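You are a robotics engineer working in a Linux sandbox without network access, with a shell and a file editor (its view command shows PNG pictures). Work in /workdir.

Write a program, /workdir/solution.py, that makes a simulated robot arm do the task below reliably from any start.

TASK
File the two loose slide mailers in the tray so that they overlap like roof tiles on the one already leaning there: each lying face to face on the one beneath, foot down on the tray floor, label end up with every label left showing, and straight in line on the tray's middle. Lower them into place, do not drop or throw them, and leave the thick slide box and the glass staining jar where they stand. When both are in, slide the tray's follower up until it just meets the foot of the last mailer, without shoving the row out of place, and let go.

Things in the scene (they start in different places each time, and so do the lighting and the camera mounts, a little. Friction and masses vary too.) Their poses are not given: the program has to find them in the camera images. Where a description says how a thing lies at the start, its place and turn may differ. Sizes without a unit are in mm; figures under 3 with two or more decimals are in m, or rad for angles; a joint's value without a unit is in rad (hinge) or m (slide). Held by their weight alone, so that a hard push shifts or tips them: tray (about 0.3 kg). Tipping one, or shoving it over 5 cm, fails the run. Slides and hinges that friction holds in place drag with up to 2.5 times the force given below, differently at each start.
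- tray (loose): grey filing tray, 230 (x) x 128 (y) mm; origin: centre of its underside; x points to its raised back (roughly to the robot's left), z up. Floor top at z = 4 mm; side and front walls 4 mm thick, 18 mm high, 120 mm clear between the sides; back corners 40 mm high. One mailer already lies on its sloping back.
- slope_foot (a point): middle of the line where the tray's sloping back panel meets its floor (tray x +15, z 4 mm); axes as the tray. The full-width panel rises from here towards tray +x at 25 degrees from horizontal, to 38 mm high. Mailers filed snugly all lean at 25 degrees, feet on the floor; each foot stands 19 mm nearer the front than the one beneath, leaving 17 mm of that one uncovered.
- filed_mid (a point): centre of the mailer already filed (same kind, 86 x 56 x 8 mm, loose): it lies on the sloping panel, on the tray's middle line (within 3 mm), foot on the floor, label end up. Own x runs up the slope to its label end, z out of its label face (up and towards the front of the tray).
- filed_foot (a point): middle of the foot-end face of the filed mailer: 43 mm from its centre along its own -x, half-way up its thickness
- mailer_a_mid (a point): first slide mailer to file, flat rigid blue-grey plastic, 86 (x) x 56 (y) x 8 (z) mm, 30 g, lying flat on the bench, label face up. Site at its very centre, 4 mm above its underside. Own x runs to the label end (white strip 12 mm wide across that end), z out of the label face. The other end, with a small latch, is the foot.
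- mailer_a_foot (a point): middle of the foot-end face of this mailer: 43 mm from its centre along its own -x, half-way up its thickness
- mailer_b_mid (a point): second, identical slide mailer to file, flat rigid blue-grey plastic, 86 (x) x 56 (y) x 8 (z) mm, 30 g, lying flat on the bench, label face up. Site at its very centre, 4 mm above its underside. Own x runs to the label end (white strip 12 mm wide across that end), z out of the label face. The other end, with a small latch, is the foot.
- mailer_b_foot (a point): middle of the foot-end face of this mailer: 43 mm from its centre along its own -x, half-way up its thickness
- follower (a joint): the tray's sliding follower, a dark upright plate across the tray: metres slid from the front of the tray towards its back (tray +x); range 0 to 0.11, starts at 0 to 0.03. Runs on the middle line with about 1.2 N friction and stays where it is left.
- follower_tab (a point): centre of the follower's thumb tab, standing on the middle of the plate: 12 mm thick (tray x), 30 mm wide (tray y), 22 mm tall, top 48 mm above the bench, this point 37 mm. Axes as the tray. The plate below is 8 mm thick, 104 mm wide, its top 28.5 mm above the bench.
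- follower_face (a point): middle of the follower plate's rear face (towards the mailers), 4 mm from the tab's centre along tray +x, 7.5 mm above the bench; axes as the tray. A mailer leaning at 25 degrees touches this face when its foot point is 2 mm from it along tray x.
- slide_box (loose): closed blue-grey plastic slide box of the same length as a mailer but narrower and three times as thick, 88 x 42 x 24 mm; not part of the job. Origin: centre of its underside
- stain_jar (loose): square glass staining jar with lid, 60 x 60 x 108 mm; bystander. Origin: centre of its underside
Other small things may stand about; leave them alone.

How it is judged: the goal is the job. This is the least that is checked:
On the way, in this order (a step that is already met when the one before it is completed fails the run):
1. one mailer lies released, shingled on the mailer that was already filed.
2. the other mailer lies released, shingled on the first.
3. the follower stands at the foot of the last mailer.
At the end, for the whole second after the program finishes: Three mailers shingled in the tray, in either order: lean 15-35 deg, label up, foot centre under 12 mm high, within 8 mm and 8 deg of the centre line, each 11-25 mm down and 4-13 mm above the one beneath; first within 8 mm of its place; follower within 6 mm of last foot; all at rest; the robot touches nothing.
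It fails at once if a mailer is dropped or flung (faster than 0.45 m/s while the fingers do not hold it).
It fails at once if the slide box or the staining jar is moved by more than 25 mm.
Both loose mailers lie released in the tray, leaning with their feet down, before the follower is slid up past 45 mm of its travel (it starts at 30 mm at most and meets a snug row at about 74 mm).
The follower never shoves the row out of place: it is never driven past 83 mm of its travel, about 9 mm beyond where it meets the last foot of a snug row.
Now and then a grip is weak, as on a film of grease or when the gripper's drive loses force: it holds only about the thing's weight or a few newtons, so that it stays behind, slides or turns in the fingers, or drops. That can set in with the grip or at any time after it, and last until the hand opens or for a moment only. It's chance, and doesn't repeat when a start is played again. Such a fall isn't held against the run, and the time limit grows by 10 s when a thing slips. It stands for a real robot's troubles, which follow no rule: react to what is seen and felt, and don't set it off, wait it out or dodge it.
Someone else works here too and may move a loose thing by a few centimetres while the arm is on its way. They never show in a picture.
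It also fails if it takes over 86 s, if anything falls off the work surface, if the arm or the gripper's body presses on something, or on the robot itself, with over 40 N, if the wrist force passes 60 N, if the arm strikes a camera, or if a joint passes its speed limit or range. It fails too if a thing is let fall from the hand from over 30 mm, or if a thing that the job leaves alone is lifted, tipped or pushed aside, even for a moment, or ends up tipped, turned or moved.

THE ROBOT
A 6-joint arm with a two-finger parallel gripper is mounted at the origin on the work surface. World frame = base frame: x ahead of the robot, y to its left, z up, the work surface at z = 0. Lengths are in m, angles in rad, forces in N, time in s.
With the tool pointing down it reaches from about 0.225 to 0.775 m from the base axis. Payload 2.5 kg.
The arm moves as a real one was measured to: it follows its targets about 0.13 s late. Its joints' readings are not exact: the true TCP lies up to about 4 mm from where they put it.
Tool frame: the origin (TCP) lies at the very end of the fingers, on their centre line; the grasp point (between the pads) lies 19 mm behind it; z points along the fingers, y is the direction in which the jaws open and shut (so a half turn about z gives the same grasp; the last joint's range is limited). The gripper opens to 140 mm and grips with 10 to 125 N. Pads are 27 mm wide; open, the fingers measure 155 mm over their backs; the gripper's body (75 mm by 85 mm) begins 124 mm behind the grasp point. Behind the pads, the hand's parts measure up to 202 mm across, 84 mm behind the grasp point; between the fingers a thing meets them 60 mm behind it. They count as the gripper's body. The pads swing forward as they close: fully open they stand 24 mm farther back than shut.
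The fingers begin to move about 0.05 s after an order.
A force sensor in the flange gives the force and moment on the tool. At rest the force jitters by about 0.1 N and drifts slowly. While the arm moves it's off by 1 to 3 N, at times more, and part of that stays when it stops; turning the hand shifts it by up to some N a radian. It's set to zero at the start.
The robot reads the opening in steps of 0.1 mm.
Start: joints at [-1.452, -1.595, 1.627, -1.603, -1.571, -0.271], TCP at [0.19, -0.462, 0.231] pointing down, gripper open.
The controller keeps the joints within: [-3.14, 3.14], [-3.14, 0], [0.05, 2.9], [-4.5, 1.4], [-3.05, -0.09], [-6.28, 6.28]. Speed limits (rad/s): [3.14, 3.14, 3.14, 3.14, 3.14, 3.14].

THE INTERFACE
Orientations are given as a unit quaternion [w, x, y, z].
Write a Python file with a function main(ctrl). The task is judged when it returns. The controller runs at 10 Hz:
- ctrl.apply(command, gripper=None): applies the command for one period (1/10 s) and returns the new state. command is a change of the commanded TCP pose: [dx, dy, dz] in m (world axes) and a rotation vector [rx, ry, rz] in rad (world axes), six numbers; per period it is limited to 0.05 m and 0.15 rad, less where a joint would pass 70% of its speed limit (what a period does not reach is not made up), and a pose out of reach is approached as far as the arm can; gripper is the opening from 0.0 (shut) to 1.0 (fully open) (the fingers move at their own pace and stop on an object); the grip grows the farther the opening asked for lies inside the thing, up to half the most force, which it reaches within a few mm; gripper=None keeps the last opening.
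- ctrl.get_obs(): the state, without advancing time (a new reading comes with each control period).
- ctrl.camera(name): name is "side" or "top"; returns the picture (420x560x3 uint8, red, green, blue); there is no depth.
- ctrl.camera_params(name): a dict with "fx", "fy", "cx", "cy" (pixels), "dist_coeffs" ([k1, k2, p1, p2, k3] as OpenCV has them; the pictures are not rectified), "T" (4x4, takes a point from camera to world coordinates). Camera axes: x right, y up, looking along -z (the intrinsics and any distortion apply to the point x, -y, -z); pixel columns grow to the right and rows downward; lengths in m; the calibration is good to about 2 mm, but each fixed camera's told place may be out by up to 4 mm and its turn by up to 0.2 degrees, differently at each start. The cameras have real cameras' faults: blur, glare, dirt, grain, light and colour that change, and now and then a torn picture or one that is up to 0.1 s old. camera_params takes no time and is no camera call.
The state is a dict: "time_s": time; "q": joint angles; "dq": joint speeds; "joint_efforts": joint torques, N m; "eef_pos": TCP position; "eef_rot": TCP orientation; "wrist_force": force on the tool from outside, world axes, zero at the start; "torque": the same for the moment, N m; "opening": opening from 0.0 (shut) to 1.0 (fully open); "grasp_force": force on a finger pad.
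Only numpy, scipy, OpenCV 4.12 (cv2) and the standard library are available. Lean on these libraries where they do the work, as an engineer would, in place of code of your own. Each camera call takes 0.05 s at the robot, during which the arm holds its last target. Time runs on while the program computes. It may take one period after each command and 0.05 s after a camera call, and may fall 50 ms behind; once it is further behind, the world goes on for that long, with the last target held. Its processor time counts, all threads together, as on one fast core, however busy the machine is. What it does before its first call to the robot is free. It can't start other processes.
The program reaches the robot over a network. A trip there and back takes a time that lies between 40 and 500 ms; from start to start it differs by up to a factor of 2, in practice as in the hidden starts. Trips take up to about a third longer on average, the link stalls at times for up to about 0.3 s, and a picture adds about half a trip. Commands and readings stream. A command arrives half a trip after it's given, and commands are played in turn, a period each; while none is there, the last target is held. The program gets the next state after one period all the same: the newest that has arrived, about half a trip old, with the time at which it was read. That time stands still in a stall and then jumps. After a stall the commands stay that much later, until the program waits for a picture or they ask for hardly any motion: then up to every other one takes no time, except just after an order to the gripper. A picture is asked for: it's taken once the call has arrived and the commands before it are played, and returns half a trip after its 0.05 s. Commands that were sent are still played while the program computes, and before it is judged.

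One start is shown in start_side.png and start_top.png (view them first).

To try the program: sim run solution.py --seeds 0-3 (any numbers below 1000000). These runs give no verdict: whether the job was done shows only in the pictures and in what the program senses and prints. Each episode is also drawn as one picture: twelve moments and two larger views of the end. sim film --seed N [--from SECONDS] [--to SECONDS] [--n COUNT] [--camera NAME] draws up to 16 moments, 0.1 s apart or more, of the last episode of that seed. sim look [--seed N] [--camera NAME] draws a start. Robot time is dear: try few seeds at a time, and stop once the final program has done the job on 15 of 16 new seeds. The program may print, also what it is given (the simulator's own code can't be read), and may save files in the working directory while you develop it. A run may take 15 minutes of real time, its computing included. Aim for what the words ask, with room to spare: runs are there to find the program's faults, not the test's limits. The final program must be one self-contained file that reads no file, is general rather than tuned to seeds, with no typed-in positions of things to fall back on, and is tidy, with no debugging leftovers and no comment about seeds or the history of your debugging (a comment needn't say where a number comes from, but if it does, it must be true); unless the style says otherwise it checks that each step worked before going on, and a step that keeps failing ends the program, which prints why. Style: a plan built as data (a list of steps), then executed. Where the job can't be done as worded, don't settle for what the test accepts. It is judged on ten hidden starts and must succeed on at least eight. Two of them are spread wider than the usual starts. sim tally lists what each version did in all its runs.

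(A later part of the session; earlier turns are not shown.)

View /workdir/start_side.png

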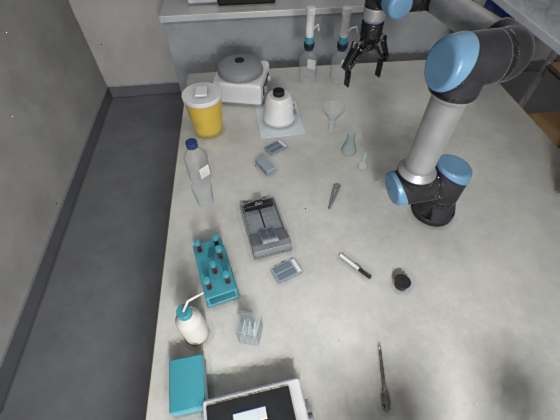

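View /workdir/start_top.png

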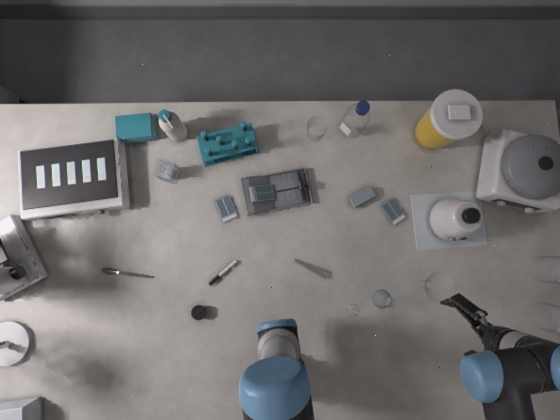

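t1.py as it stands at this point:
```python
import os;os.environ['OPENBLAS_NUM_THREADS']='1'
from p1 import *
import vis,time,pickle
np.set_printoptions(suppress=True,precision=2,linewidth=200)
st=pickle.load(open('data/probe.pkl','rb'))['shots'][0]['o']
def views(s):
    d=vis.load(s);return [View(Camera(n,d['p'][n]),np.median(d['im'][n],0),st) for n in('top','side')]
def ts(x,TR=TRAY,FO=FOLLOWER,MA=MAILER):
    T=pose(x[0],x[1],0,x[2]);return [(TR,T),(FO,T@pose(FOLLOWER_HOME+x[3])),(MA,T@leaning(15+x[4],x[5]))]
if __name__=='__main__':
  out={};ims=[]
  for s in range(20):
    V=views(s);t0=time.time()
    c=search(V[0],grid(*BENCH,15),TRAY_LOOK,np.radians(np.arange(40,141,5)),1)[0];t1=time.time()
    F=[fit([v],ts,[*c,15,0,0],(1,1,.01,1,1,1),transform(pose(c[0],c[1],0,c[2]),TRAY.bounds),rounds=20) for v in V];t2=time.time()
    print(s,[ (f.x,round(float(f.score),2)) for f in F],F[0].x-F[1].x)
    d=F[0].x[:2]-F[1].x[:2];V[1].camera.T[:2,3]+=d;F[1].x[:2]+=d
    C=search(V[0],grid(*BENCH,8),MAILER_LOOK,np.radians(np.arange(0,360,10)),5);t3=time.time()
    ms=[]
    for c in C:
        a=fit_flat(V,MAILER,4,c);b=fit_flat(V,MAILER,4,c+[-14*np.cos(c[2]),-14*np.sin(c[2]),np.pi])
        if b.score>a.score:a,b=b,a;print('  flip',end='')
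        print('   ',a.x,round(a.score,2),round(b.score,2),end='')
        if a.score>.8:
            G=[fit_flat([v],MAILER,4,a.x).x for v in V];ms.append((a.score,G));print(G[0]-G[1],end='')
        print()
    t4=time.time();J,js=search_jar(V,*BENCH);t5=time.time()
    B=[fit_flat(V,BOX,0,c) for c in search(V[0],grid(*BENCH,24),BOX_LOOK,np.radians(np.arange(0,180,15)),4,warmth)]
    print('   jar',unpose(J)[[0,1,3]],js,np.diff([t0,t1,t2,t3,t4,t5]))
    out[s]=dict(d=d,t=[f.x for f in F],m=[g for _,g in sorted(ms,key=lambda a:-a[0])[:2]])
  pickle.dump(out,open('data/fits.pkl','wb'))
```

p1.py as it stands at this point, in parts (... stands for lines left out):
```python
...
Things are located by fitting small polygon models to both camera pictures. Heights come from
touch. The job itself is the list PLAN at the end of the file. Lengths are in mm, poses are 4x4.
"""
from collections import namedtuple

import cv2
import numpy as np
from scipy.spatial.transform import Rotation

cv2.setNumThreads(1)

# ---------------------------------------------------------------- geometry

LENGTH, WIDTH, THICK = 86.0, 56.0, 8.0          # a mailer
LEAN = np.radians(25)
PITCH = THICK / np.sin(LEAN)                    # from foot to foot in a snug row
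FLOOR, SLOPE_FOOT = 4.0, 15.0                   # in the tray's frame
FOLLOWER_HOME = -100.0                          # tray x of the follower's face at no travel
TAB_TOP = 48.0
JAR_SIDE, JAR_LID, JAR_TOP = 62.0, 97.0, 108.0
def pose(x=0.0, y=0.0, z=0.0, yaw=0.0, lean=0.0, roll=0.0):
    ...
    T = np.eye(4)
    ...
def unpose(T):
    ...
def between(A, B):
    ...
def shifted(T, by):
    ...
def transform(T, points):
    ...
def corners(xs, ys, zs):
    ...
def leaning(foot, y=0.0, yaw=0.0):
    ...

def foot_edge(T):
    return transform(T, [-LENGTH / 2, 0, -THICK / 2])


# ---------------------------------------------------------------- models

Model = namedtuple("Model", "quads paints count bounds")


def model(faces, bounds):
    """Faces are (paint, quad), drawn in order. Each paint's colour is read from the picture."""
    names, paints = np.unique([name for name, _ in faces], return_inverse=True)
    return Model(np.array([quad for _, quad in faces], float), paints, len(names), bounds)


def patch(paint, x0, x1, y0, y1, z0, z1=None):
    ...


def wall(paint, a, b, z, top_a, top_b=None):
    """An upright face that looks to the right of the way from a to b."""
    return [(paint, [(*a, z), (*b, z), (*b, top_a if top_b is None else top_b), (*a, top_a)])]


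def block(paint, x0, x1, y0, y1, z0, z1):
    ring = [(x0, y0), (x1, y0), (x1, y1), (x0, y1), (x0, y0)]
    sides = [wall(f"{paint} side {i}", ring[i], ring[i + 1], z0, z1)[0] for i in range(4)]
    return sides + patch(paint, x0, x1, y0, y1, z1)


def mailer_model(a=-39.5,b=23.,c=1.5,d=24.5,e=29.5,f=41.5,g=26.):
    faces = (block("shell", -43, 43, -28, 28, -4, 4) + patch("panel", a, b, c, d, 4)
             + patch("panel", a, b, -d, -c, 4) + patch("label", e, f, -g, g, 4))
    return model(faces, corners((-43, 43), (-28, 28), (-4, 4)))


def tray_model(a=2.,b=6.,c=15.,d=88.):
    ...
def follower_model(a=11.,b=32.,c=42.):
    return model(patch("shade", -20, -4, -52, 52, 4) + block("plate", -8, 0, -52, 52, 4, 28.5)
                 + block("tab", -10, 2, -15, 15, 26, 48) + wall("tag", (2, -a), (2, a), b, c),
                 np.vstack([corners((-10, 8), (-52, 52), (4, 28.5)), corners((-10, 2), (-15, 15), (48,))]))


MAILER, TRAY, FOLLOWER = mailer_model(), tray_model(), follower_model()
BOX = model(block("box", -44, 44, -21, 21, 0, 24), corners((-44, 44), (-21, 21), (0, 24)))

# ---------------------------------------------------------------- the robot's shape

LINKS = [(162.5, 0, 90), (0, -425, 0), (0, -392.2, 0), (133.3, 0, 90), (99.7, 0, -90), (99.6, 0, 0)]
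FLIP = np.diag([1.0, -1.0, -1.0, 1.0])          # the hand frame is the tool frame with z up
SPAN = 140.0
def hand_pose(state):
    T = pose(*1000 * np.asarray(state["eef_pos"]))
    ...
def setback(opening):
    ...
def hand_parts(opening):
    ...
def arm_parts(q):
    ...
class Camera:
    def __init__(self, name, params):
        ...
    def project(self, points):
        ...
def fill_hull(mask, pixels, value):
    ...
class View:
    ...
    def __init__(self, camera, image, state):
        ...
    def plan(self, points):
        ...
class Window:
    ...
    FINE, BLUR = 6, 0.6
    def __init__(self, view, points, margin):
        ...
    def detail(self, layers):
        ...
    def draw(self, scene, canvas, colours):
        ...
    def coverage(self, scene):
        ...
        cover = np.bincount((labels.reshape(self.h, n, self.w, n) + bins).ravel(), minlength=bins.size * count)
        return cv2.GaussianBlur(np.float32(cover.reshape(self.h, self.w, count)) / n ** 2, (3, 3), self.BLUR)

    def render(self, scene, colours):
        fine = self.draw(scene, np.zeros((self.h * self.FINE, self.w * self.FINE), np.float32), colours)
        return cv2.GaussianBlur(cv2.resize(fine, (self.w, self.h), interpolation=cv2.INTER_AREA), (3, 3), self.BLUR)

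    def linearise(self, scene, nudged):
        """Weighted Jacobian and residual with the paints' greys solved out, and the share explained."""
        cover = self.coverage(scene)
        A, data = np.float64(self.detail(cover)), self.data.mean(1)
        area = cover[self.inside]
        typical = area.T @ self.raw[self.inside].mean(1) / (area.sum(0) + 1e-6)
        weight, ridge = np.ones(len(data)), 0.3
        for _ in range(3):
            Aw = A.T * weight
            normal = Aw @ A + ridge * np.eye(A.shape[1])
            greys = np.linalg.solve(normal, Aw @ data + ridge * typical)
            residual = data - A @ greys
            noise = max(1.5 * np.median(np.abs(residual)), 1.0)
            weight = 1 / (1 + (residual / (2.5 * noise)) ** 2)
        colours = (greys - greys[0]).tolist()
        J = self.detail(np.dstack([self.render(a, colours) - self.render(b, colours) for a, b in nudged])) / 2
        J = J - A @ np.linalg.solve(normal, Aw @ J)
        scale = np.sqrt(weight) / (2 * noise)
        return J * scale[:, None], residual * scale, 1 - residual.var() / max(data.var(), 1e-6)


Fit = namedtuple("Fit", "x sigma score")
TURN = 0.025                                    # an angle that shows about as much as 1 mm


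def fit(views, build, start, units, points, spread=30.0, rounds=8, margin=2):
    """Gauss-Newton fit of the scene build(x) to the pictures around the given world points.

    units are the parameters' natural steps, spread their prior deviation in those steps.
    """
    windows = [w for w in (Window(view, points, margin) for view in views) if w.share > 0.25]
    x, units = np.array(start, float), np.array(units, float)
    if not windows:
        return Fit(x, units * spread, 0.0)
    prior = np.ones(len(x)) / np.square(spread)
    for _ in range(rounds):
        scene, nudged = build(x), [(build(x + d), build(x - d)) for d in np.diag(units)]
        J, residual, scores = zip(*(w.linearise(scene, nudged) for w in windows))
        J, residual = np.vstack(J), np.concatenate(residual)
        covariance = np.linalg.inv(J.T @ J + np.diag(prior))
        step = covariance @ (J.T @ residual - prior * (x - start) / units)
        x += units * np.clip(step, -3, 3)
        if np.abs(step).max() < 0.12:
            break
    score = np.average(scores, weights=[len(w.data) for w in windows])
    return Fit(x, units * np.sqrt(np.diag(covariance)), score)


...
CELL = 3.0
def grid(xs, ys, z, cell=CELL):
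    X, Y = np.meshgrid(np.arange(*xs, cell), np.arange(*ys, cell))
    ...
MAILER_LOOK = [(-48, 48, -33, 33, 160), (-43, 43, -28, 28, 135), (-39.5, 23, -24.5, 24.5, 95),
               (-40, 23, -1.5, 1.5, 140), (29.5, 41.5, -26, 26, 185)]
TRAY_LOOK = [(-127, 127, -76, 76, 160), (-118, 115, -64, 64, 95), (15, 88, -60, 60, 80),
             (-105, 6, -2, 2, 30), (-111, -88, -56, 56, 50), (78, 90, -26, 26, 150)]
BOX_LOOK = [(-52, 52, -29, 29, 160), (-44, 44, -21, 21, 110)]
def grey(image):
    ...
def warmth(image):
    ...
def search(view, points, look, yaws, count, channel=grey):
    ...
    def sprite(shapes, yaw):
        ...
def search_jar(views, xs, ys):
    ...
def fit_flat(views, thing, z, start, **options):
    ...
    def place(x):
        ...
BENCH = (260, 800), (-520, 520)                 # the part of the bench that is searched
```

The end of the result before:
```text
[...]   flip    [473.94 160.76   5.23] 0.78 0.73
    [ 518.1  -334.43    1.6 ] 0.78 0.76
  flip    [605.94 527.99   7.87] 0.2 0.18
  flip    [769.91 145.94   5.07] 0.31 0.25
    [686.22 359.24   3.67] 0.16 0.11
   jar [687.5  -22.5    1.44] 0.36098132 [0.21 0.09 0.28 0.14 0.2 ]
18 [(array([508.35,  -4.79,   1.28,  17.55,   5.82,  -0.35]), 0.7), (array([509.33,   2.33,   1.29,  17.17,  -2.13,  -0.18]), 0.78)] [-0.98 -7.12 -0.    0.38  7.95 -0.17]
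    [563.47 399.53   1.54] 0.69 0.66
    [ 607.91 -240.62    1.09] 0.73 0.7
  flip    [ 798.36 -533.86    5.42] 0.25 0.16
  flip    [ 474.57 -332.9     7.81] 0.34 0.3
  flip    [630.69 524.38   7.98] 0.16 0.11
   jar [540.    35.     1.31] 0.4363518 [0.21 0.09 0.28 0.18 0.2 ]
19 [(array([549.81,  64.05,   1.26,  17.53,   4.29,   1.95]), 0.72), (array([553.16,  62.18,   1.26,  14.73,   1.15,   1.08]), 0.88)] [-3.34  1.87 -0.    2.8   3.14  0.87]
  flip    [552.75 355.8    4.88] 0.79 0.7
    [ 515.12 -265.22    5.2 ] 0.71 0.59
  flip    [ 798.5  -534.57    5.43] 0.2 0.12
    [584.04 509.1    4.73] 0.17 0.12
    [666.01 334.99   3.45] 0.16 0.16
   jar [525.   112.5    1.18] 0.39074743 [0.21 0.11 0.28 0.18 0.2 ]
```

```bash
cd /workdir; cat > t2.py <<'E'
from t1 import *
O=pickle.load(open('data/fits.pkl','rb'))
def near(v,P):
    return cv2.remap(v.image,np.float32(v.camera.project(P)),None,cv2.INTER_NEAREST)
def ax(A,x0,y0,z,g=1.3):
    A=np.ascontiguousarray(np.clip((A-20)*g,0,255).astype('u1')[...,::-1])
    for x in range(-130,131,10):
        u=int((x-x0)*z);cv2.line(A,(u,0),(u,10),(0,0,255));cv2.putText(A,str(x),(u-12,22),0,.35,(0,0,255))
        v=int((x-y0)*z);cv2.line(A,(0,v),(10,v),(0,0,255));cv2.putText(A,str(x),(12,v+4),0,.35,(0,0,255))
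    return A
if __name__=='__main__':
  M=[[],[]];T=[[],[]];G=grid((-52,52),(-36,36),4,.125);H=grid((-135,165),(-80,80),4,.2);H[...,2]=np.clip(4+(H[...,0]-15)*np.tan(LEAN),4,38)
  for s in (0,7,8,13,14,15,16,17,19):
    V=views(s)
    for i,v in enumerate(V):
        x=O[s]['t'][i].copy()
        if i==0: x[:2]+=(x[4]-1)*np.array([np.cos(x[2]),np.sin(x[2])])
        T[i].append(near(v,transform(pose(x[0],x[1],0,x[2]),H)))
  for s,c in [(0,(619.8,-268,3.93)),(0,(537,-410,4.52)),(2,(571,-368,5.88)),(4,(458,275,4.3)),(4,(421.6,-286.5,4.36)),(8,(599.7,-387,6.09)),(9,(541,-218,1.2)),(11,(549,-384,1.51)),(13,(638,-337,4.55)),(15,(432,452,1.65)),(15,(579.6,-259,4.16)),(17,(474,161,5.23)),(19,(553,356,4.88)),(7,(557.6,275,4.12)),(14,(545.6,266,3.67)),(10,(442.5,287.7,3.52)),(1,(545,366,4.03))]:
    for i,v in enumerate(views(s)):
        x=fit_flat([v],MAILER,4,c).x;M[i].append(near(v,transform(pose(x[0],x[1],4,x[2]),G)))
  cv2.imwrite('z1.png',np.hstack([ax(np.mean(m,0),-52,-36,8) for m in M]));cv2.imwrite('z2.png',np.vstack([ax(np.mean(m,0),-135,-80,5,1.5) for m in T]))
E
python3 t2.py
```

View /workdir/z1.png

View /workdir/z2.png

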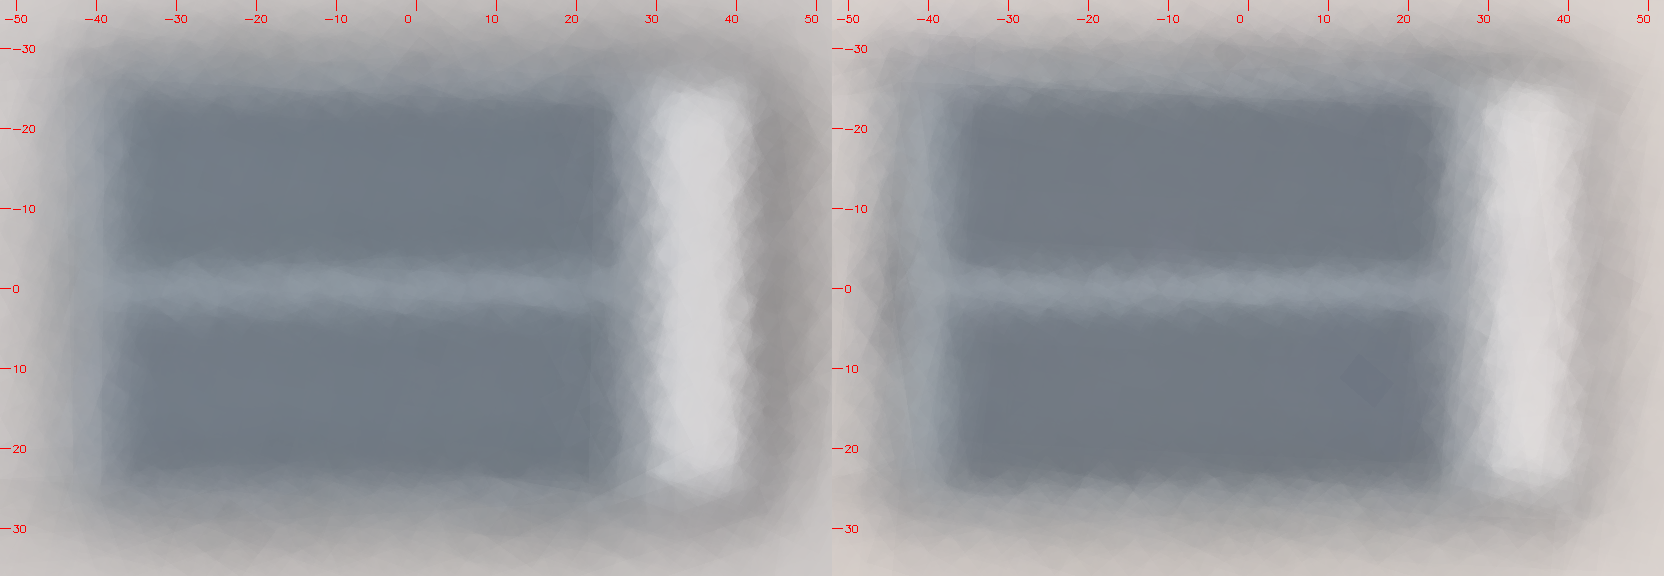

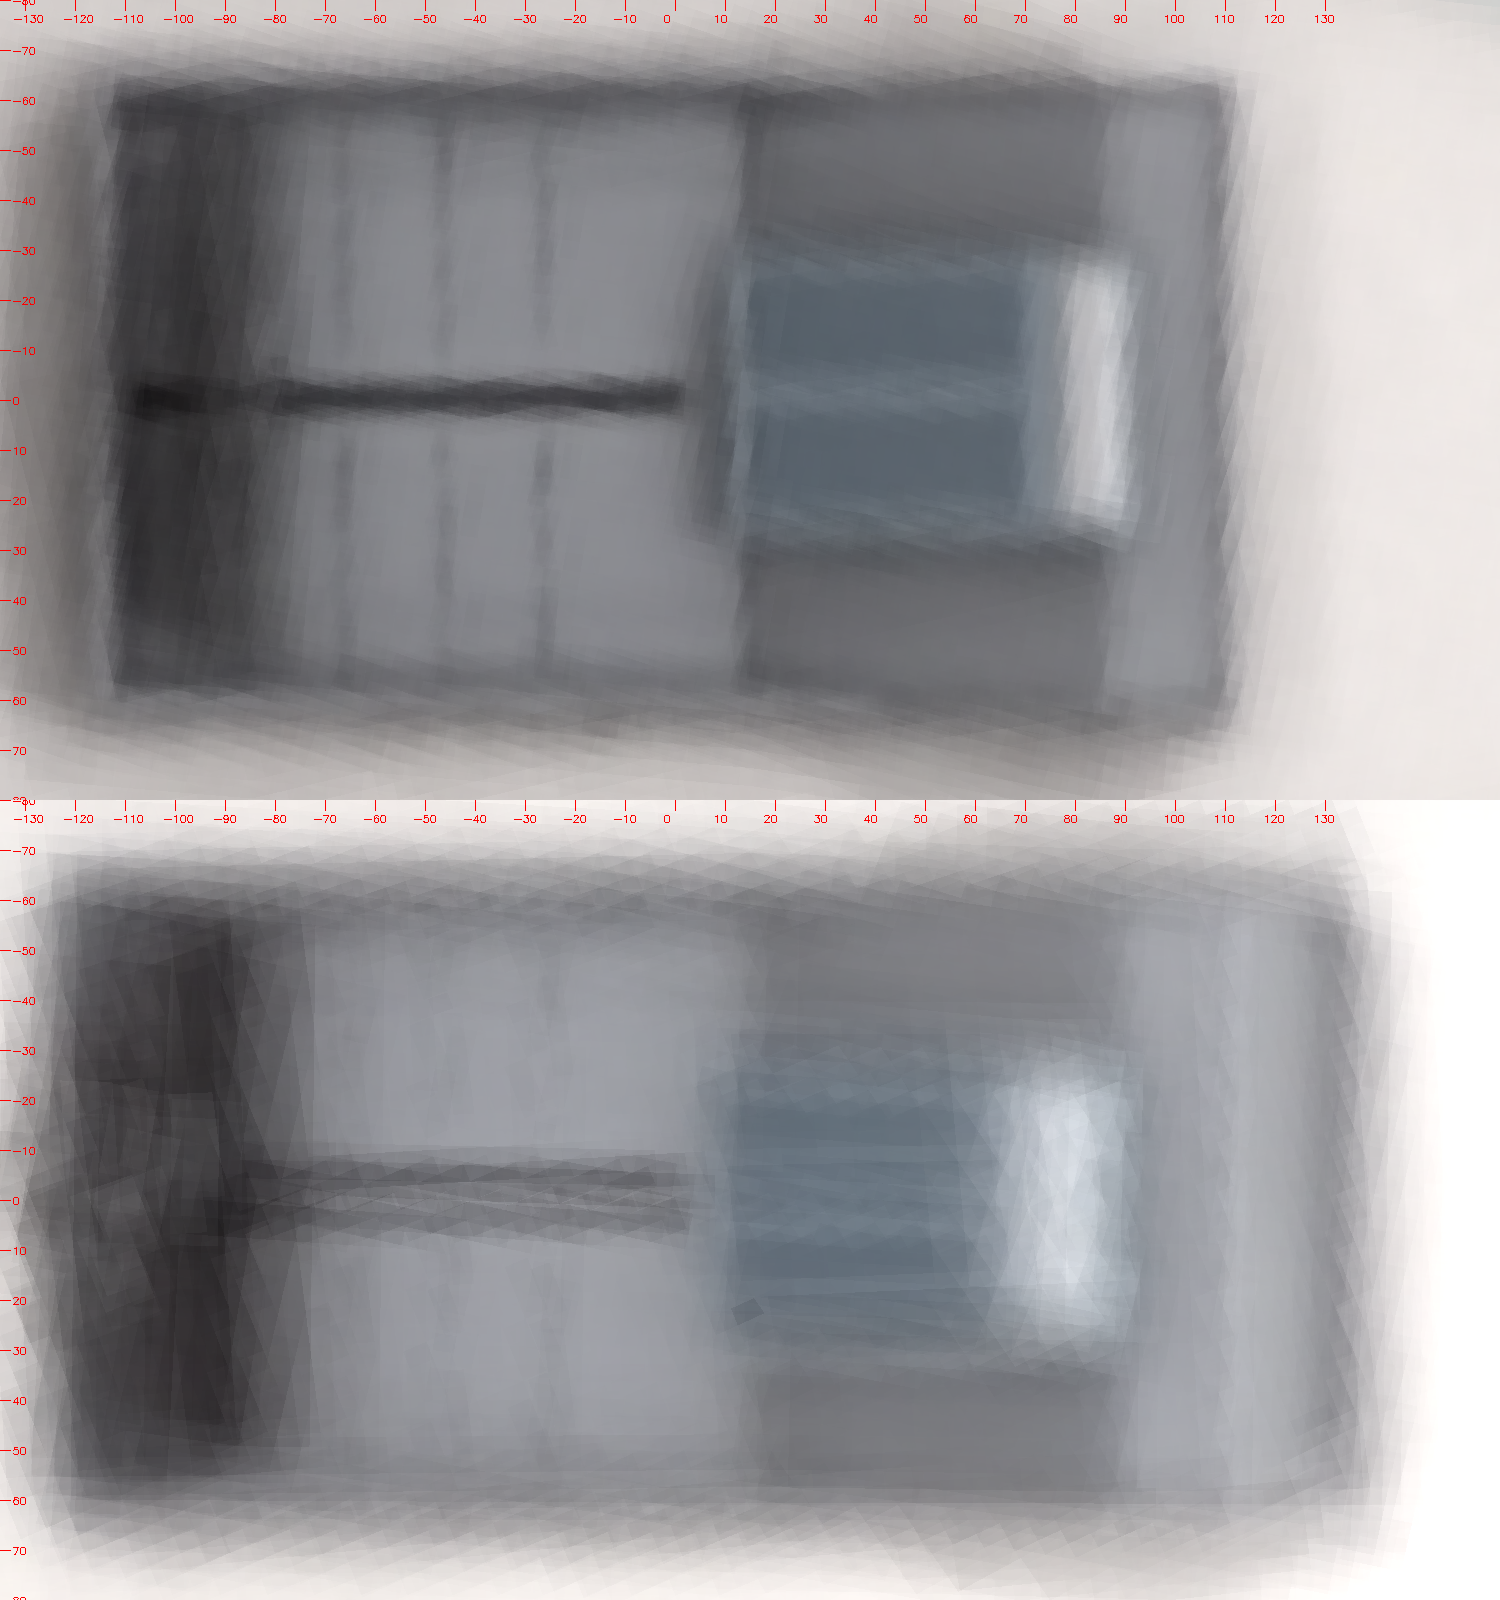

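```bash
cd /workdir; python3 - <<'E'
s=open('p1.py').read()
s=s.replace('''Model = namedtuple("Model", "quads paints count bounds")
''','''Model = namedtuple("Model", "quads paints greys bounds")
BENCH_GREY = 1.5
GREYS = dict(floor=1.0, slope=0.85, shelf=1.05, slot=0.3, rim=1.0, wall=0.75, shade=1.3, gloom=0.5,
             plate=0.3, tab=0.3, tag=0.8, shell=1.15, edge=0.9, panel=0.8, label=1.6, box=1.1, finger=0.3)
''')
s=s.replace("    return Model(np.array([quad for _, quad in faces], float), paints, len(names), bounds)","    greys = [GREYS[name.split()[0]] for name in names]\n    return Model(np.array([quad for _, quad in faces], float), paints, greys, bounds)")
s=s.replace('m.count','len(m.greys)').replace('"in ','"wall in ').replace('"out ','"wall out ')
s=s.replace("def block(paint, x0, x1, y0, y1, z0, z1):","def block(paint, x0, x1, y0, y1, z0, z1, top=None):").replace("sides + patch(paint,","sides + patch(top or paint,").replace('block("shell", -43, 43, -28, 28, -4, 4)','block("edge", -43, 43, -28, 28, -4, 4, "shell")')
s=s.replace('''        area = cover[self.inside]
        typical = area.T @ self.raw[self.inside].mean(1) / (area.sum(0) + 1e-6)
        weight, ridge = np.ones(len(data)), 0.3
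''','''        nominal = np.concatenate([[BENCH_GREY]] + [m.greys for m, _ in scene])
        basis = np.column_stack([nominal, np.ones_like(nominal), np.arange(len(nominal)) == 0])
        typical = basis @ lsq_linear(A @ basis, data, ([0, -np.inf, -np.inf], np.inf), "bvls").x
        weight = np.ones(len(data))
''').replace("from scipy.spatial","from scipy.optimize import lsq_linear\nfrom scipy.spatial")
s=s.replace("def linearise(self, scene, nudged):","def linearise(self, scene, nudged, ridge):").replace("w.linearise(scene, nudged)","w.linearise(scene, nudged, ridge)")
s=s.replace("    for _ in range(rounds):\n","    for i in range(rounds):\n        ridge = max(40.0 / 3 ** i, RIDGE[0])\n").replace("if np.abs(step).max() < 0.12:","if i >= 3 and np.abs(step).max() < 0.12:").replace("TURN = 0.025","RIDGE=[1.5]\nTURN = 0.025")
s=s.replace("a=2.,b=6.","a=2.,b=3.").replace("a=-39.5,b=23.,","a=-38.,b=25.,")
open('p1.py','w').write(s)
E
cat > t3.py <<'E'
from t1 import *
import p1
O=pickle.load(open('data/fits.pkl','rb'));O[12]['t'][0][:3]=457,165,1.4
def show(v,scene,pts,size=86,z=5):
    w=Window(v,pts,2);C=w.coverage(scene);A=C[w.inside];g=np.linalg.solve(A.T@A+.05*np.eye(A.shape[1]),A.T@w.raw[w.inside]+.05*100)
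    o=[]
    for im in(w.raw,C@g):
        c=np.zeros((size,size,3));c[:w.h,:w.w]=im[:size,:size];o.append(cv2.resize(np.clip(c*130/w.raw.mean(),0,255).astype('u1')[...,::-1],None,fx=z,fy=z,interpolation=cv2.INTER_NEAREST))
    return o
if __name__=='__main__':
  ims=[];R={}
  for s in range(20):
    V=views(s);c=O[s]['t'][0][:3]+[0,-3,0];P=transform(pose(c[0],c[1],0,c[2]),TRAY.bounds)
    F=[fit([v],ts,[*c,15,0,0],(1,1,.01,1,1,1),P,rounds=15,spread=np.array([30,30,30,30,.01,30])) for v in V]
    F=[fit([v],ts,f.x,(1,1,.01,1,1,1),P,rounds=15) for v,f in zip(V,F)];R[s]=[f.x for f in F]
    print(s,F[0].x,F[1].x[3:],np.array([f.score for f in F]),F[0].x-F[1].x)
    if s in(0,5,8,14):
        for v,f in zip(V,F):ims+=show(v,ts(f.x),P)
  cv2.imwrite('z1.png',vis.tile(ims,4));pickle.dump(R,open('data/tr.pkl','wb'))
E
python3 t3.py
```

View /workdir/z1.png

```text
0 [ 529.96 -109.04    1.24   23.37    4.45    1.22] [21.2   0.57  2.43] [0.56 0.78] [ 3.3  -3.41  0.01  2.17  3.87 -1.2 ]
1 [624.14  -3.32   1.88  12.92  -0.17  -1.36] [12.02  0.63 -0.91] [0.78 0.8 ] [-3.98  6.8   0.    0.9  -0.8  -0.44]
2 [618.43 -50.85   1.29   2.36   5.65   1.32] [2.53 2.53 0.8 ] [0.78 0.81] [-2.58 -7.08 -0.   -0.18  3.11  0.52]
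3 [ 545.39 -105.58    1.63    4.47    5.14   -1.07] [2.03 1.83 0.13] [0.78 0.84] [ 0.78 -2.65  0.    2.44  3.31 -1.2 ]
4 [599.76  79.37   1.28   7.09   5.5   -1.01] [ 8.16  5.52 -1.21] [0.73 0.76] [-3.37 -2.71 -0.   -1.07 -0.01  0.2 ]
5 [549.25 150.59   1.42   3.81   5.    -1.39] [ 1.12  0.62 -1.49] [0.73 0.74] [-1.52 -2.93 -0.01  2.7   4.38  0.1 ]
6 [ 670.93 -101.7     1.49   10.4     3.45    0.61] [9.11 0.78 1.82] [0.71 0.8 ] [-2.42 -3.87  0.01  1.29  2.66 -1.21]
7 [537.18   9.91   1.38  13.61   5.06   2.25] [21.94  0.42  2.55] [0.65 0.82] [-3.88 -5.52  0.   -8.33  4.65 -0.3 ]
8 [556.02 113.05   1.77  12.2    5.89  -1.32] [10.2   2.13 -0.22] [0.84 0.79] [ 2.72 -0.03  0.    2.    3.76 -1.1 ]
9 [634.89  48.3    1.76   2.73   4.85   2.01] [24.85 -1.5   2.94] [0.63 0.72] [  3.6  -10.42  -0.   -22.13   6.34  -0.94]
10 [669.2   45.36   1.32  13.42   5.07  -2.19] [25.51  2.52 -1.68] [0.55 0.74] [  0.44  -8.22  -0.   -12.09   2.54  -0.51]
11 [469.73 -42.07   1.24   3.15   5.49   1.86] [2.59 1.69 2.24] [0.78 0.8 ] [-8.77 -1.35  0.    0.56  3.81 -0.38]
12 [465.65 169.4    1.35   5.67  -4.64   6.49] [ 3.26  1.73 -2.88] [0.47 0.69] [-0.29 -1.57 -0.01  2.41 -6.38  9.37]
13 [596.6   86.4    1.41   1.18   5.79   2.02] [16.26  1.15  1.96] [0.75 0.77] [  4.75  -1.59  -0.   -15.08   4.64   0.06]
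14 [473.35 -75.08   1.82  20.84   2.22  -0.28] [20.72  0.87  0.82] [0.74 0.81] [-4.6   3.27  0.    0.12  1.34 -1.1 ]
15 [585.64   7.44   1.25  12.71   5.36  -3.05] [11.15  0.76 -2.79] [0.77 0.83] [ 1.07 -3.83 -0.    1.56  4.6  -0.26]
16 [621.5   62.45   1.46   8.38   4.56  -3.78] [23.71  0.55 -2.59] [0.6  0.73] [ -6.64  -1.98  -0.   -15.33   4.01  -1.2 ]
17 [663.   -72.54   1.48  19.95   3.52  -0.82] [16.34  0.12 -0.27] [0.7  0.82] [-6.24  4.82  0.    3.61  3.4  -0.55]
18 [508.37  -5.28   1.28  18.31   6.16  -0.2 ] [17.67  2.11 -0.82] [0.68 0.75] [-0.72 -7.14 -0.01  0.64  4.05  0.62]
19 [549.61  63.45   1.26  18.18   4.83   1.42] [14.78  0.95  1.05] [0.7  0.89] [-3.58  1.35 -0.    3.4   3.88  0.37]
```

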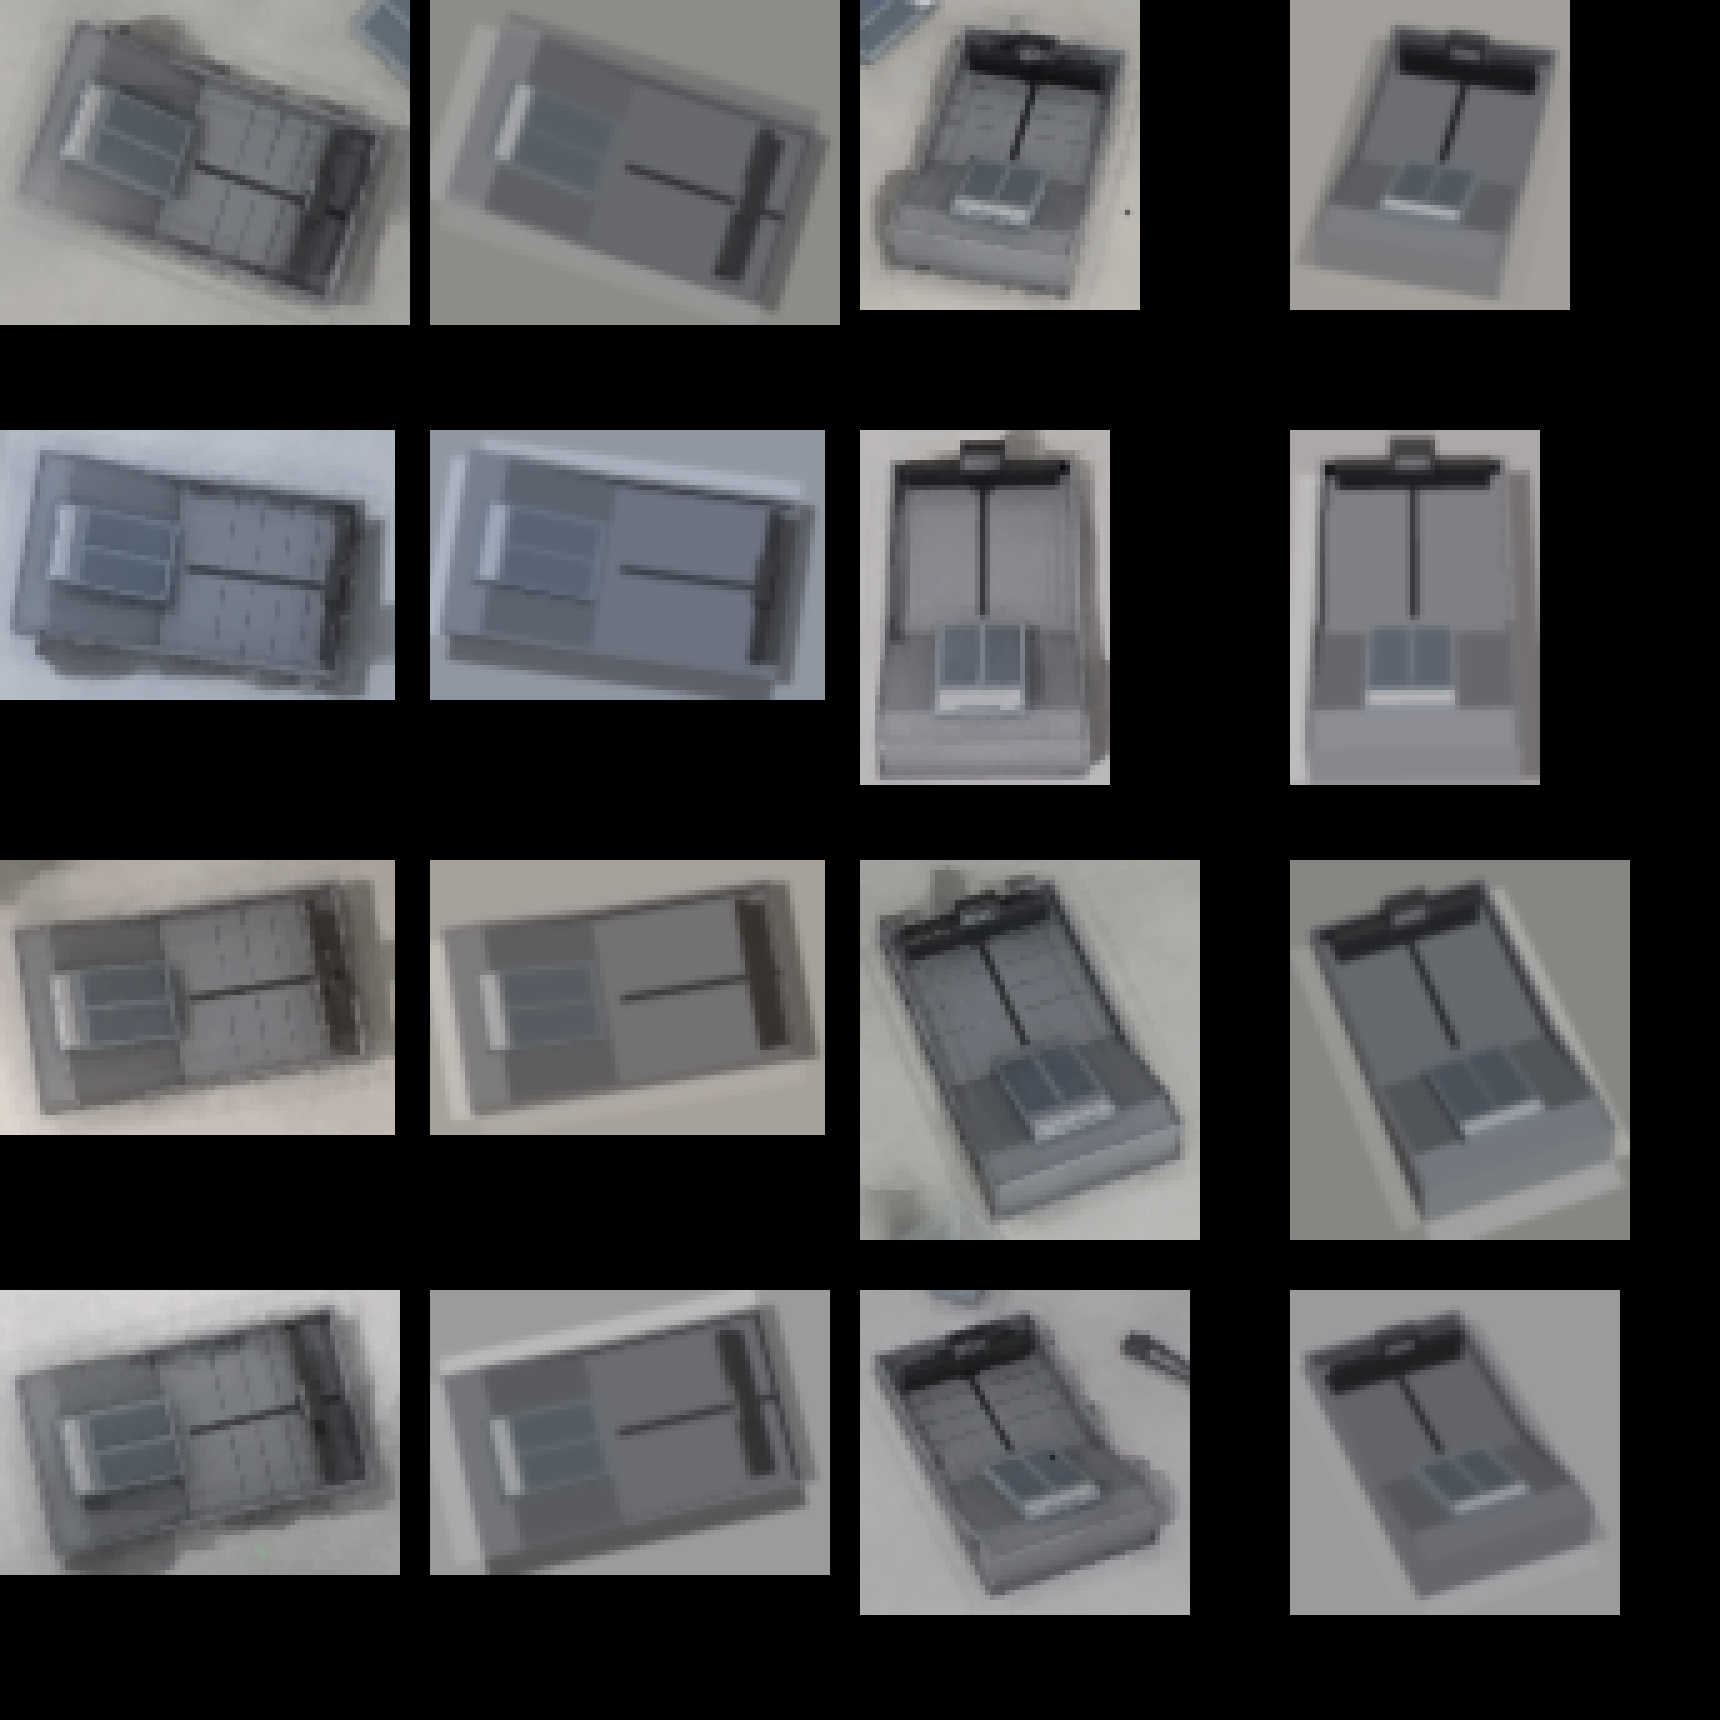

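```bash
cd /workdir; python3 - <<'E'
s=open('p1.py').read()
s=s.replace('''patch("label", e, f, -g, g, 4))''','''patch("label", e, f, -g, g, 4)
             + wall("spine", (43, -g), (43, g), -4, 4))''').replace("label=1.6,","label=1.6, spine=1.4,")
s=s.replace('patch("shade", -20, -4, -52, 52, 4) + ','')
s=s.replace('BOX = model','''GLOOM = model(patch("gloom", 0, 1, -60, 60, 4) + patch("slot", 0, 1, -2, 2, 4), None)
FOOT_SHADE = model(patch("wall", -8, 0, -28, 28, 4), None)
HALO = model(patch("shade 0", -48, 0, -29, 29, -4) + patch("shade 1", 0, 48, -29, 29, -4)
             + patch("shade 2", -44, 44, 0, 33, -4) + patch("shade 3", -44, 44, -33, 0, -4), None)
BOX = model''')
open('p1.py','w').write(s)
s=open('t1.py').read()
s=s.replace("return [(TR,T),","return [(TR,T),(GLOOM,T@pose(-111)@np.diag([7+x[3],1,1,1])),(FOOT_SHADE,T@pose(15+x[4],x[5])),")
open('t1.py','w').write(s)
E
cat > t4.py <<'E'
from t1 import *
import p1,sys
R=pickle.load(open('data/tr.pkl','rb'))
L=[(0,(619.8,-268,3.93)),(0,(537,-410,4.52)),(2,(571,-368,5.88)),(4,(458,275,4.3)),(4,(421.6,-286.5,4.36)),(8,(599.7,-387,6.09)),(9,(541,-218,1.2)),(11,(549,-384,1.51)),(13,(638,-337,4.55)),(15,(432,452,1.65)),(15,(579.6,-259,4.16)),(17,(474,161,5.23)),(19,(553,356,4.88)),(7,(557.6,275,4.12)),(14,(675.6,-218.4,-.08)),(10,(442.5,287.7,3.52)),(1,(545,366,4.03)),(18,(563.5,399.5,1.54)),(18,(608,-240.6,1.09)),(3,(512.5,-369,.28))]
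gam=float(sys.argv[1]);Window.BLUR=float(sys.argv[2])
def vs(s):
    V=views(s)
    for v in V:v.image=np.float32(128*(v.image/128)**gam/gam)
    return V
I=[]
for s,c in L:
    for v in vs(s):
        x=fit_flat([v],MAILER,4,c).x;I.append(['m',Window(v,transform(pose(x[0],x[1],4,x[2]),MAILER.bounds),2),x,np.array([1,1,TURN])])
for s in range(20):
    if s==12:continue
    for i,v in enumerate(vs(s)):
        x=R[s][i].copy();x[3]=R[s][1][3];I.append(['t%d'%i,Window(v,transform(pose(x[0],x[1],0,x[2]),TRAY.bounds),2),x,np.array([1,1,.01,1,1,1])])
g=np.array([-37,26,1.5,24.5,31,42.5,27, 2,3,15,88, 11,32,42.]);gu=np.array([.5]*7+[.5,1,4,4,1,1,1])
def mods(g):return mailer_model(*g[:7]),tray_model(*g[7:11]),follower_model(*g[11:])
def b(k,x,M):
    if k=='m':T=pose(x[0],x[1],4,x[2]);return [(HALO,T),(M[0],T)]
    return ts(x,M[1],M[2],M[0])
for it in range(14):
    M=mods(g);MD=[(mods(g+d),mods(g-d)) for d in np.diag(gu)];H=np.eye(len(g))*2;r=np.zeros(len(g));K=[];sc={}
    for k,w,x,u in I:
        n=len(x);J,e,s_=w.linearise(b(k,x,M),[(b(k,x+d,M),b(k,x-d,M)) for d in np.diag(u)]+[(b(k,x,p),b(k,x,q)) for p,q in MD],1.5)
        P=np.linalg.pinv(J[:,:n]);G=J[:,n:]-J[:,:n]@(P@J[:,n:]);H+=G.T@G;r+=G.T@e;K.append((P@e,P@J[:,n:]));sc.setdefault(k,[]).append(s_)
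    dg=np.linalg.solve(H,r);g+=dg*gu
    for i,(a,B) in zip(I,K):i[2]+=i[3]*np.clip(a-B@dg,-2,2)
print(sys.argv[1:],g,{k:round(float(np.mean(v)),3) for k,v in sc.items()})
X=[np.array([i[2] for i in I if i[0]==k]) for k in('t0','t1')]
print(' foot top',X[0][:,4],'\n foot side',X[1][:,4],'\n fol diff',(X[0]-X[1])[:,3],'\n y diff',(X[0]-X[1])[:,5])
E
(python3 t4.py 1 .6 >a1 & python3 t4.py 1 .45 >a2 & python3 t4.py 2.2 .5 >a3 & python3 t4.py 1 .3 >a4; wait); cat a1 a2 a3 a4
```

```text
['1', '.6'] [-36.71  25.11   2.39  24.25  31.36  41.74  24.53   2.08   2.87  36.42  86.01  13.05  30.41  42.26] {'m': 0.848, 't0': 0.759, 't1': 0.822}
 foot top [ 1.16 -0.52  1.8   0.04  2.32  3.42  1.94  1.79  0.65  1.83  2.15  1.6   3.34  1.04  2.27  2.38  2.05  0.96  1.09] 
 foot side [-0.37  0.41 -0.78 -1.87  0.3  -0.46 -0.5  -0.61 -2.75 -0.53 -0.06 -1.98  0.09 -0.41  0.11 -0.02 -1.33 -1.29 -0.59] 
 fol diff [ 1.33  1.48  1.07  2.62  2.15  3.22  2.14  2.44  1.17  0.29  1.37  1.84 -5.53  0.66 -0.52  2.66  3.93  0.97  1.96] 
 y diff [-0.67 -0.36  0.11 -0.59 -0.19 -0.02 -1.15 -0.33 -0.16 -0.46 -0.64 -0.48  0.22 -1.1  -0.08 -0.73 -0.71  0.65  0.42]
['1', '.45'] [-36.98  24.49   2.35  24.14  30.55  41.35  24.55   2.51   2.5   36.84  86.31  12.85  30.39  41.79] {'m': 0.864, 't0': 0.742, 't1': 0.814}
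 foot top [ 2.09 -0.33  3.56  4.54  3.74  3.95  2.57  2.42  3.13  2.22  3.31  2.14  4.8   1.39  2.68  3.08  2.52  3.79  1.28] 
 foot side [-0.2   0.62 -0.34 -1.22  1.03  0.32 -0.34  0.22 -1.85 -0.02  0.54 -0.81  0.6   0.21  0.58  0.53 -0.81 -1.22  0.12] 
 fol diff [ 1.86  2.16  1.25  2.06  2.39  3.24  2.4   2.47  1.29  0.31  1.97  2.24 -5.    0.72 -1.19  2.96  3.8   0.99  1.48] 
 y diff [-0.21 -0.34 -0.02 -0.87 -0.01  0.13 -0.79 -0.35 -0.27 -0.67 -0.17 -0.42 -0.04 -1.15 -0.09 -0.67 -0.43  0.17  0.23]
['2.2', '.5'] [-37.63  24.1    2.3   24.26  30.23  40.59  24.33   2.67   2.71  33.48  83.36  13.34  31.33  43.66] {'m': 0.867, 't0': 0.778, 't1': 0.81}
 foot top [4.02 0.01 5.57 5.45 5.47 4.56 3.17 4.26 5.9  4.18 4.46 3.37 5.46 2.1  4.5  4.3  3.21 6.33 3.8 ] 
 foot side [0.51 0.49 1.16 0.75 1.95 0.87 0.48 1.01 1.61 0.43 1.43 0.52 0.85 0.69 0.79 0.87 0.   0.58 0.69] 
 fol diff [ 1.21  0.04  1.34  3.24  2.35  2.84  1.9   2.62  1.27  0.58  1.4   3.94 -4.58 -0.36  0.88  2.97  2.59  0.99  2.93] 
 y diff [-0.63 -0.78  0.13 -1.33 -0.31  0.23 -1.29 -0.39 -1.17 -1.47 -0.7  -0.54  0.14 -1.25 -0.07 -0.67 -0.69  0.52  0.36]
['1', '.3'] [-36.8   24.49   2.36  24.07  30.56  41.49  24.63   2.71   2.41  36.69  86.42  12.59  30.45  41.62] {'m': 0.859, 't0': 0.726, 't1': 0.801}
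 foot top [ 1.87 -0.39  3.57  4.59  3.8   3.96  2.39  2.52  3.25  2.13  3.27  2.69  4.84  1.23  2.5   3.05  2.35  3.68  1.29] 
 foot side [-0.53  0.76 -0.37 -0.82  0.88  0.31 -0.59  0.16 -1.86 -0.04  0.55 -0.77  0.61 -0.19  0.52  0.5  -0.85 -1.4   0.08] 
 fol diff [ 1.75  2.73  1.57  1.99  2.34  3.18  2.4   2.33  1.26  0.34  2.07  2.56 -4.8   0.87 -1.23  2.99  3.62  1.62  1.41] 
 y diff [-0.04 -0.36 -0.04 -1.04 -0.15  0.03 -0.73 -0.34 -0.35 -0.56 -0.4  -0.3  -0.04 -0.87 -0.06 -0.64 -0.41  0.3   0.26]
```

```bash
cd /workdir; cat > t5.py <<'E'
from t1 import *
for s in range(20):
    d=vis.load(s);o=[]
    for n in d['im']:
        a=np.float32(d['im'][n]).mean(3);m=np.median(a,0);r=np.abs(a-m).mean(2);o+=[r.mean(1),np.percentile(r,97,axis=1)]
    print(s,*o)
d=pickle.load(open('data/probe.pkl','rb'));ims=[]
for i in (2,3,6,8):
  s=d['shots'][i]
  for n in ('top','side'):
    v=View(Camera(n,d['p'][n]),s['im'][n],s['o']);u=v.camera.project(1000*s['o']['eef_pos']+[0,0,80]).astype(int);x=min(u[0]-80,400);y=max(u[1]-80,0)
    a=cv2.resize(s['im'][n][y:y+160,x:x+160,::-1],None,fx=3,fy=3,interpolation=cv2.INTER_CUBIC);m=cv2.resize(v.visible[y:y+160,x:x+160],None,fx=3,fy=3,interpolation=0)
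    cv2.drawContours(a,cv2.findContours(1-m,cv2.RETR_LIST,1)[0],-1,(0,0,255));ims.append(a)
cv2.imwrite('z1.png',vis.tile(ims,4))
E
python3 t5.py
```

View /workdir/z1.png

```text
0 [0.11 0.11 0.12] [0.14 0.14 0.14] [1.38 0.02 0.45] [1.67 0.04 0.54]
1 [0.15 0.15 0.15] [0.19 0.19 0.18] [4.04 0.56 1.06] [8.04 2.2  2.68]
2 [1.42 1.25 2.94] [2.63 2.33 5.87] [0.42 0.13 0.16] [1.04 0.24 0.28]
3 [0.38 0.4  0.35] [0.49 0.51 0.44] [0.33 0.89 0.34] [0.47 1.21 0.49]
4 [2.08 0.14 1.97] [4.67 1.06 3.96] [1.63 1.42 3.18] [2.97 2.69 6.65]
5 [0.11 0.11 0.11] [0.13 0.13 0.14] [1.47 0.4  0.64] [2.48 0.75 1.22]
6 [2.2  1.03 2.11] [4.   1.84 3.49] [9.43 1.44 3.94] [27.24  7.15 12.18]
7 [0.47 0.09 0.49] [1.02 0.32 1.01] [1.1  1.14 2.9 ] [4.98 3.6  7.48]
8 [3.1  0.19 3.09] [6.27 1.41 6.55] [0.26 0.26 0.25] [0.33 0.33 0.34]
9 [1.96 1.96 1.97] [2.92 2.88 2.9 ] [1.56 0.29 0.38] [3.3  0.91 1.09]
10 [0.38 0.38 0.38] [0.47 0.49 0.48] [5.89 0.8  5.45] [12.38  5.51 12.12]
11 [19.34  6.65  5.45] [50.7  20.6  22.23] [14.08  2.47 14.52] [34.59 15.91 33.19]
12 [0.44 0.44 0.44] [0.56 0.55 0.55] [12.94  2.22  3.14] [29.44  7.96  9.27]
13 [1.27 1.27 1.27] [1.64 1.67 1.63] [0.38 0.14 0.15] [0.92 0.23 0.25]
14 [7.16 0.42 6.84] [15.46  3.14 14.65] [1.43 0.67 1.35] [3.78 1.95 3.04]
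15 [0.29 0.29 0.29] [0.38 0.37 0.38] [1.65 0.43 1.55] [4.81 2.36 4.05]
16 [1.32 1.33 1.32] [1.6  1.67 1.65] [0.43 0.43 0.44] [0.55 0.52 0.56]
17 [2.09 0.11 2.14] [4.36 0.92 4.58] [2.51 1.58 1.66] [4.3  2.6  2.91]
18 [0.29 0.29 0.29] [0.42 0.44 0.44] [0.42 0.78 0.45] [0.67 1.15 0.69]
19 [0.13 0.12 0.13] [0.15 0.15 0.15] [0.24 0.07 0.71] [0.27 0.12 0.93]
```

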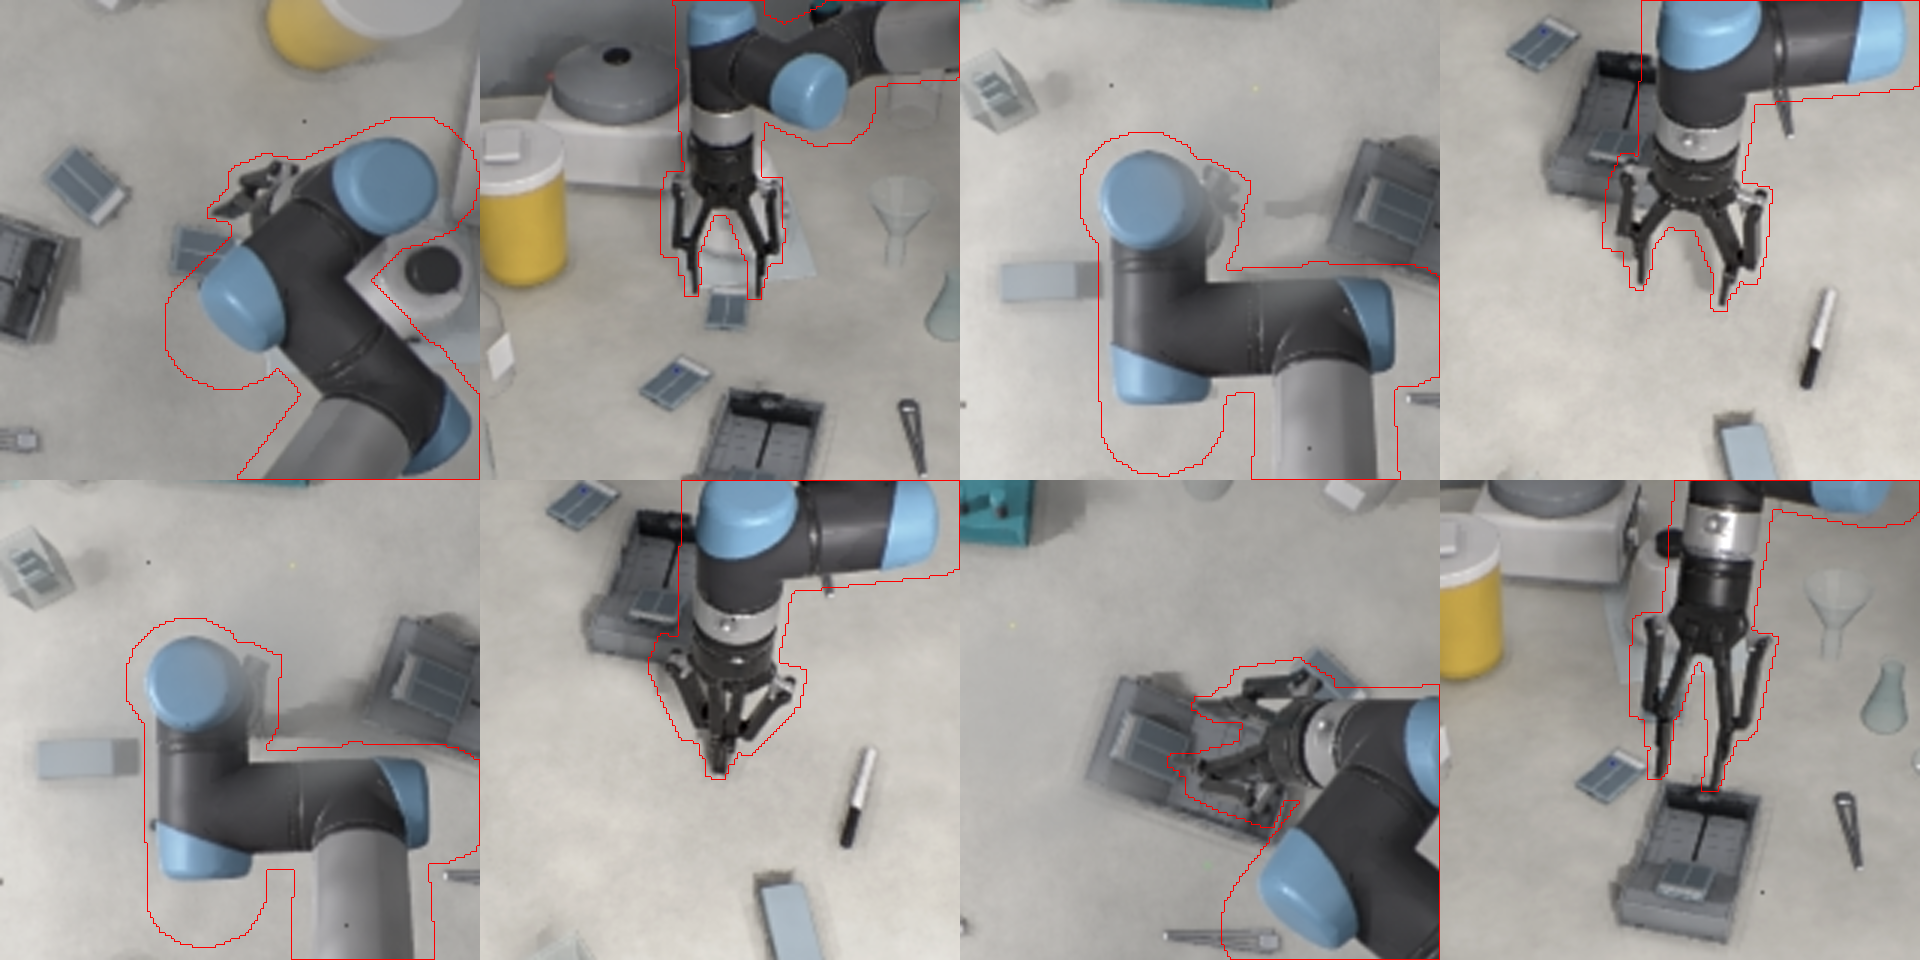

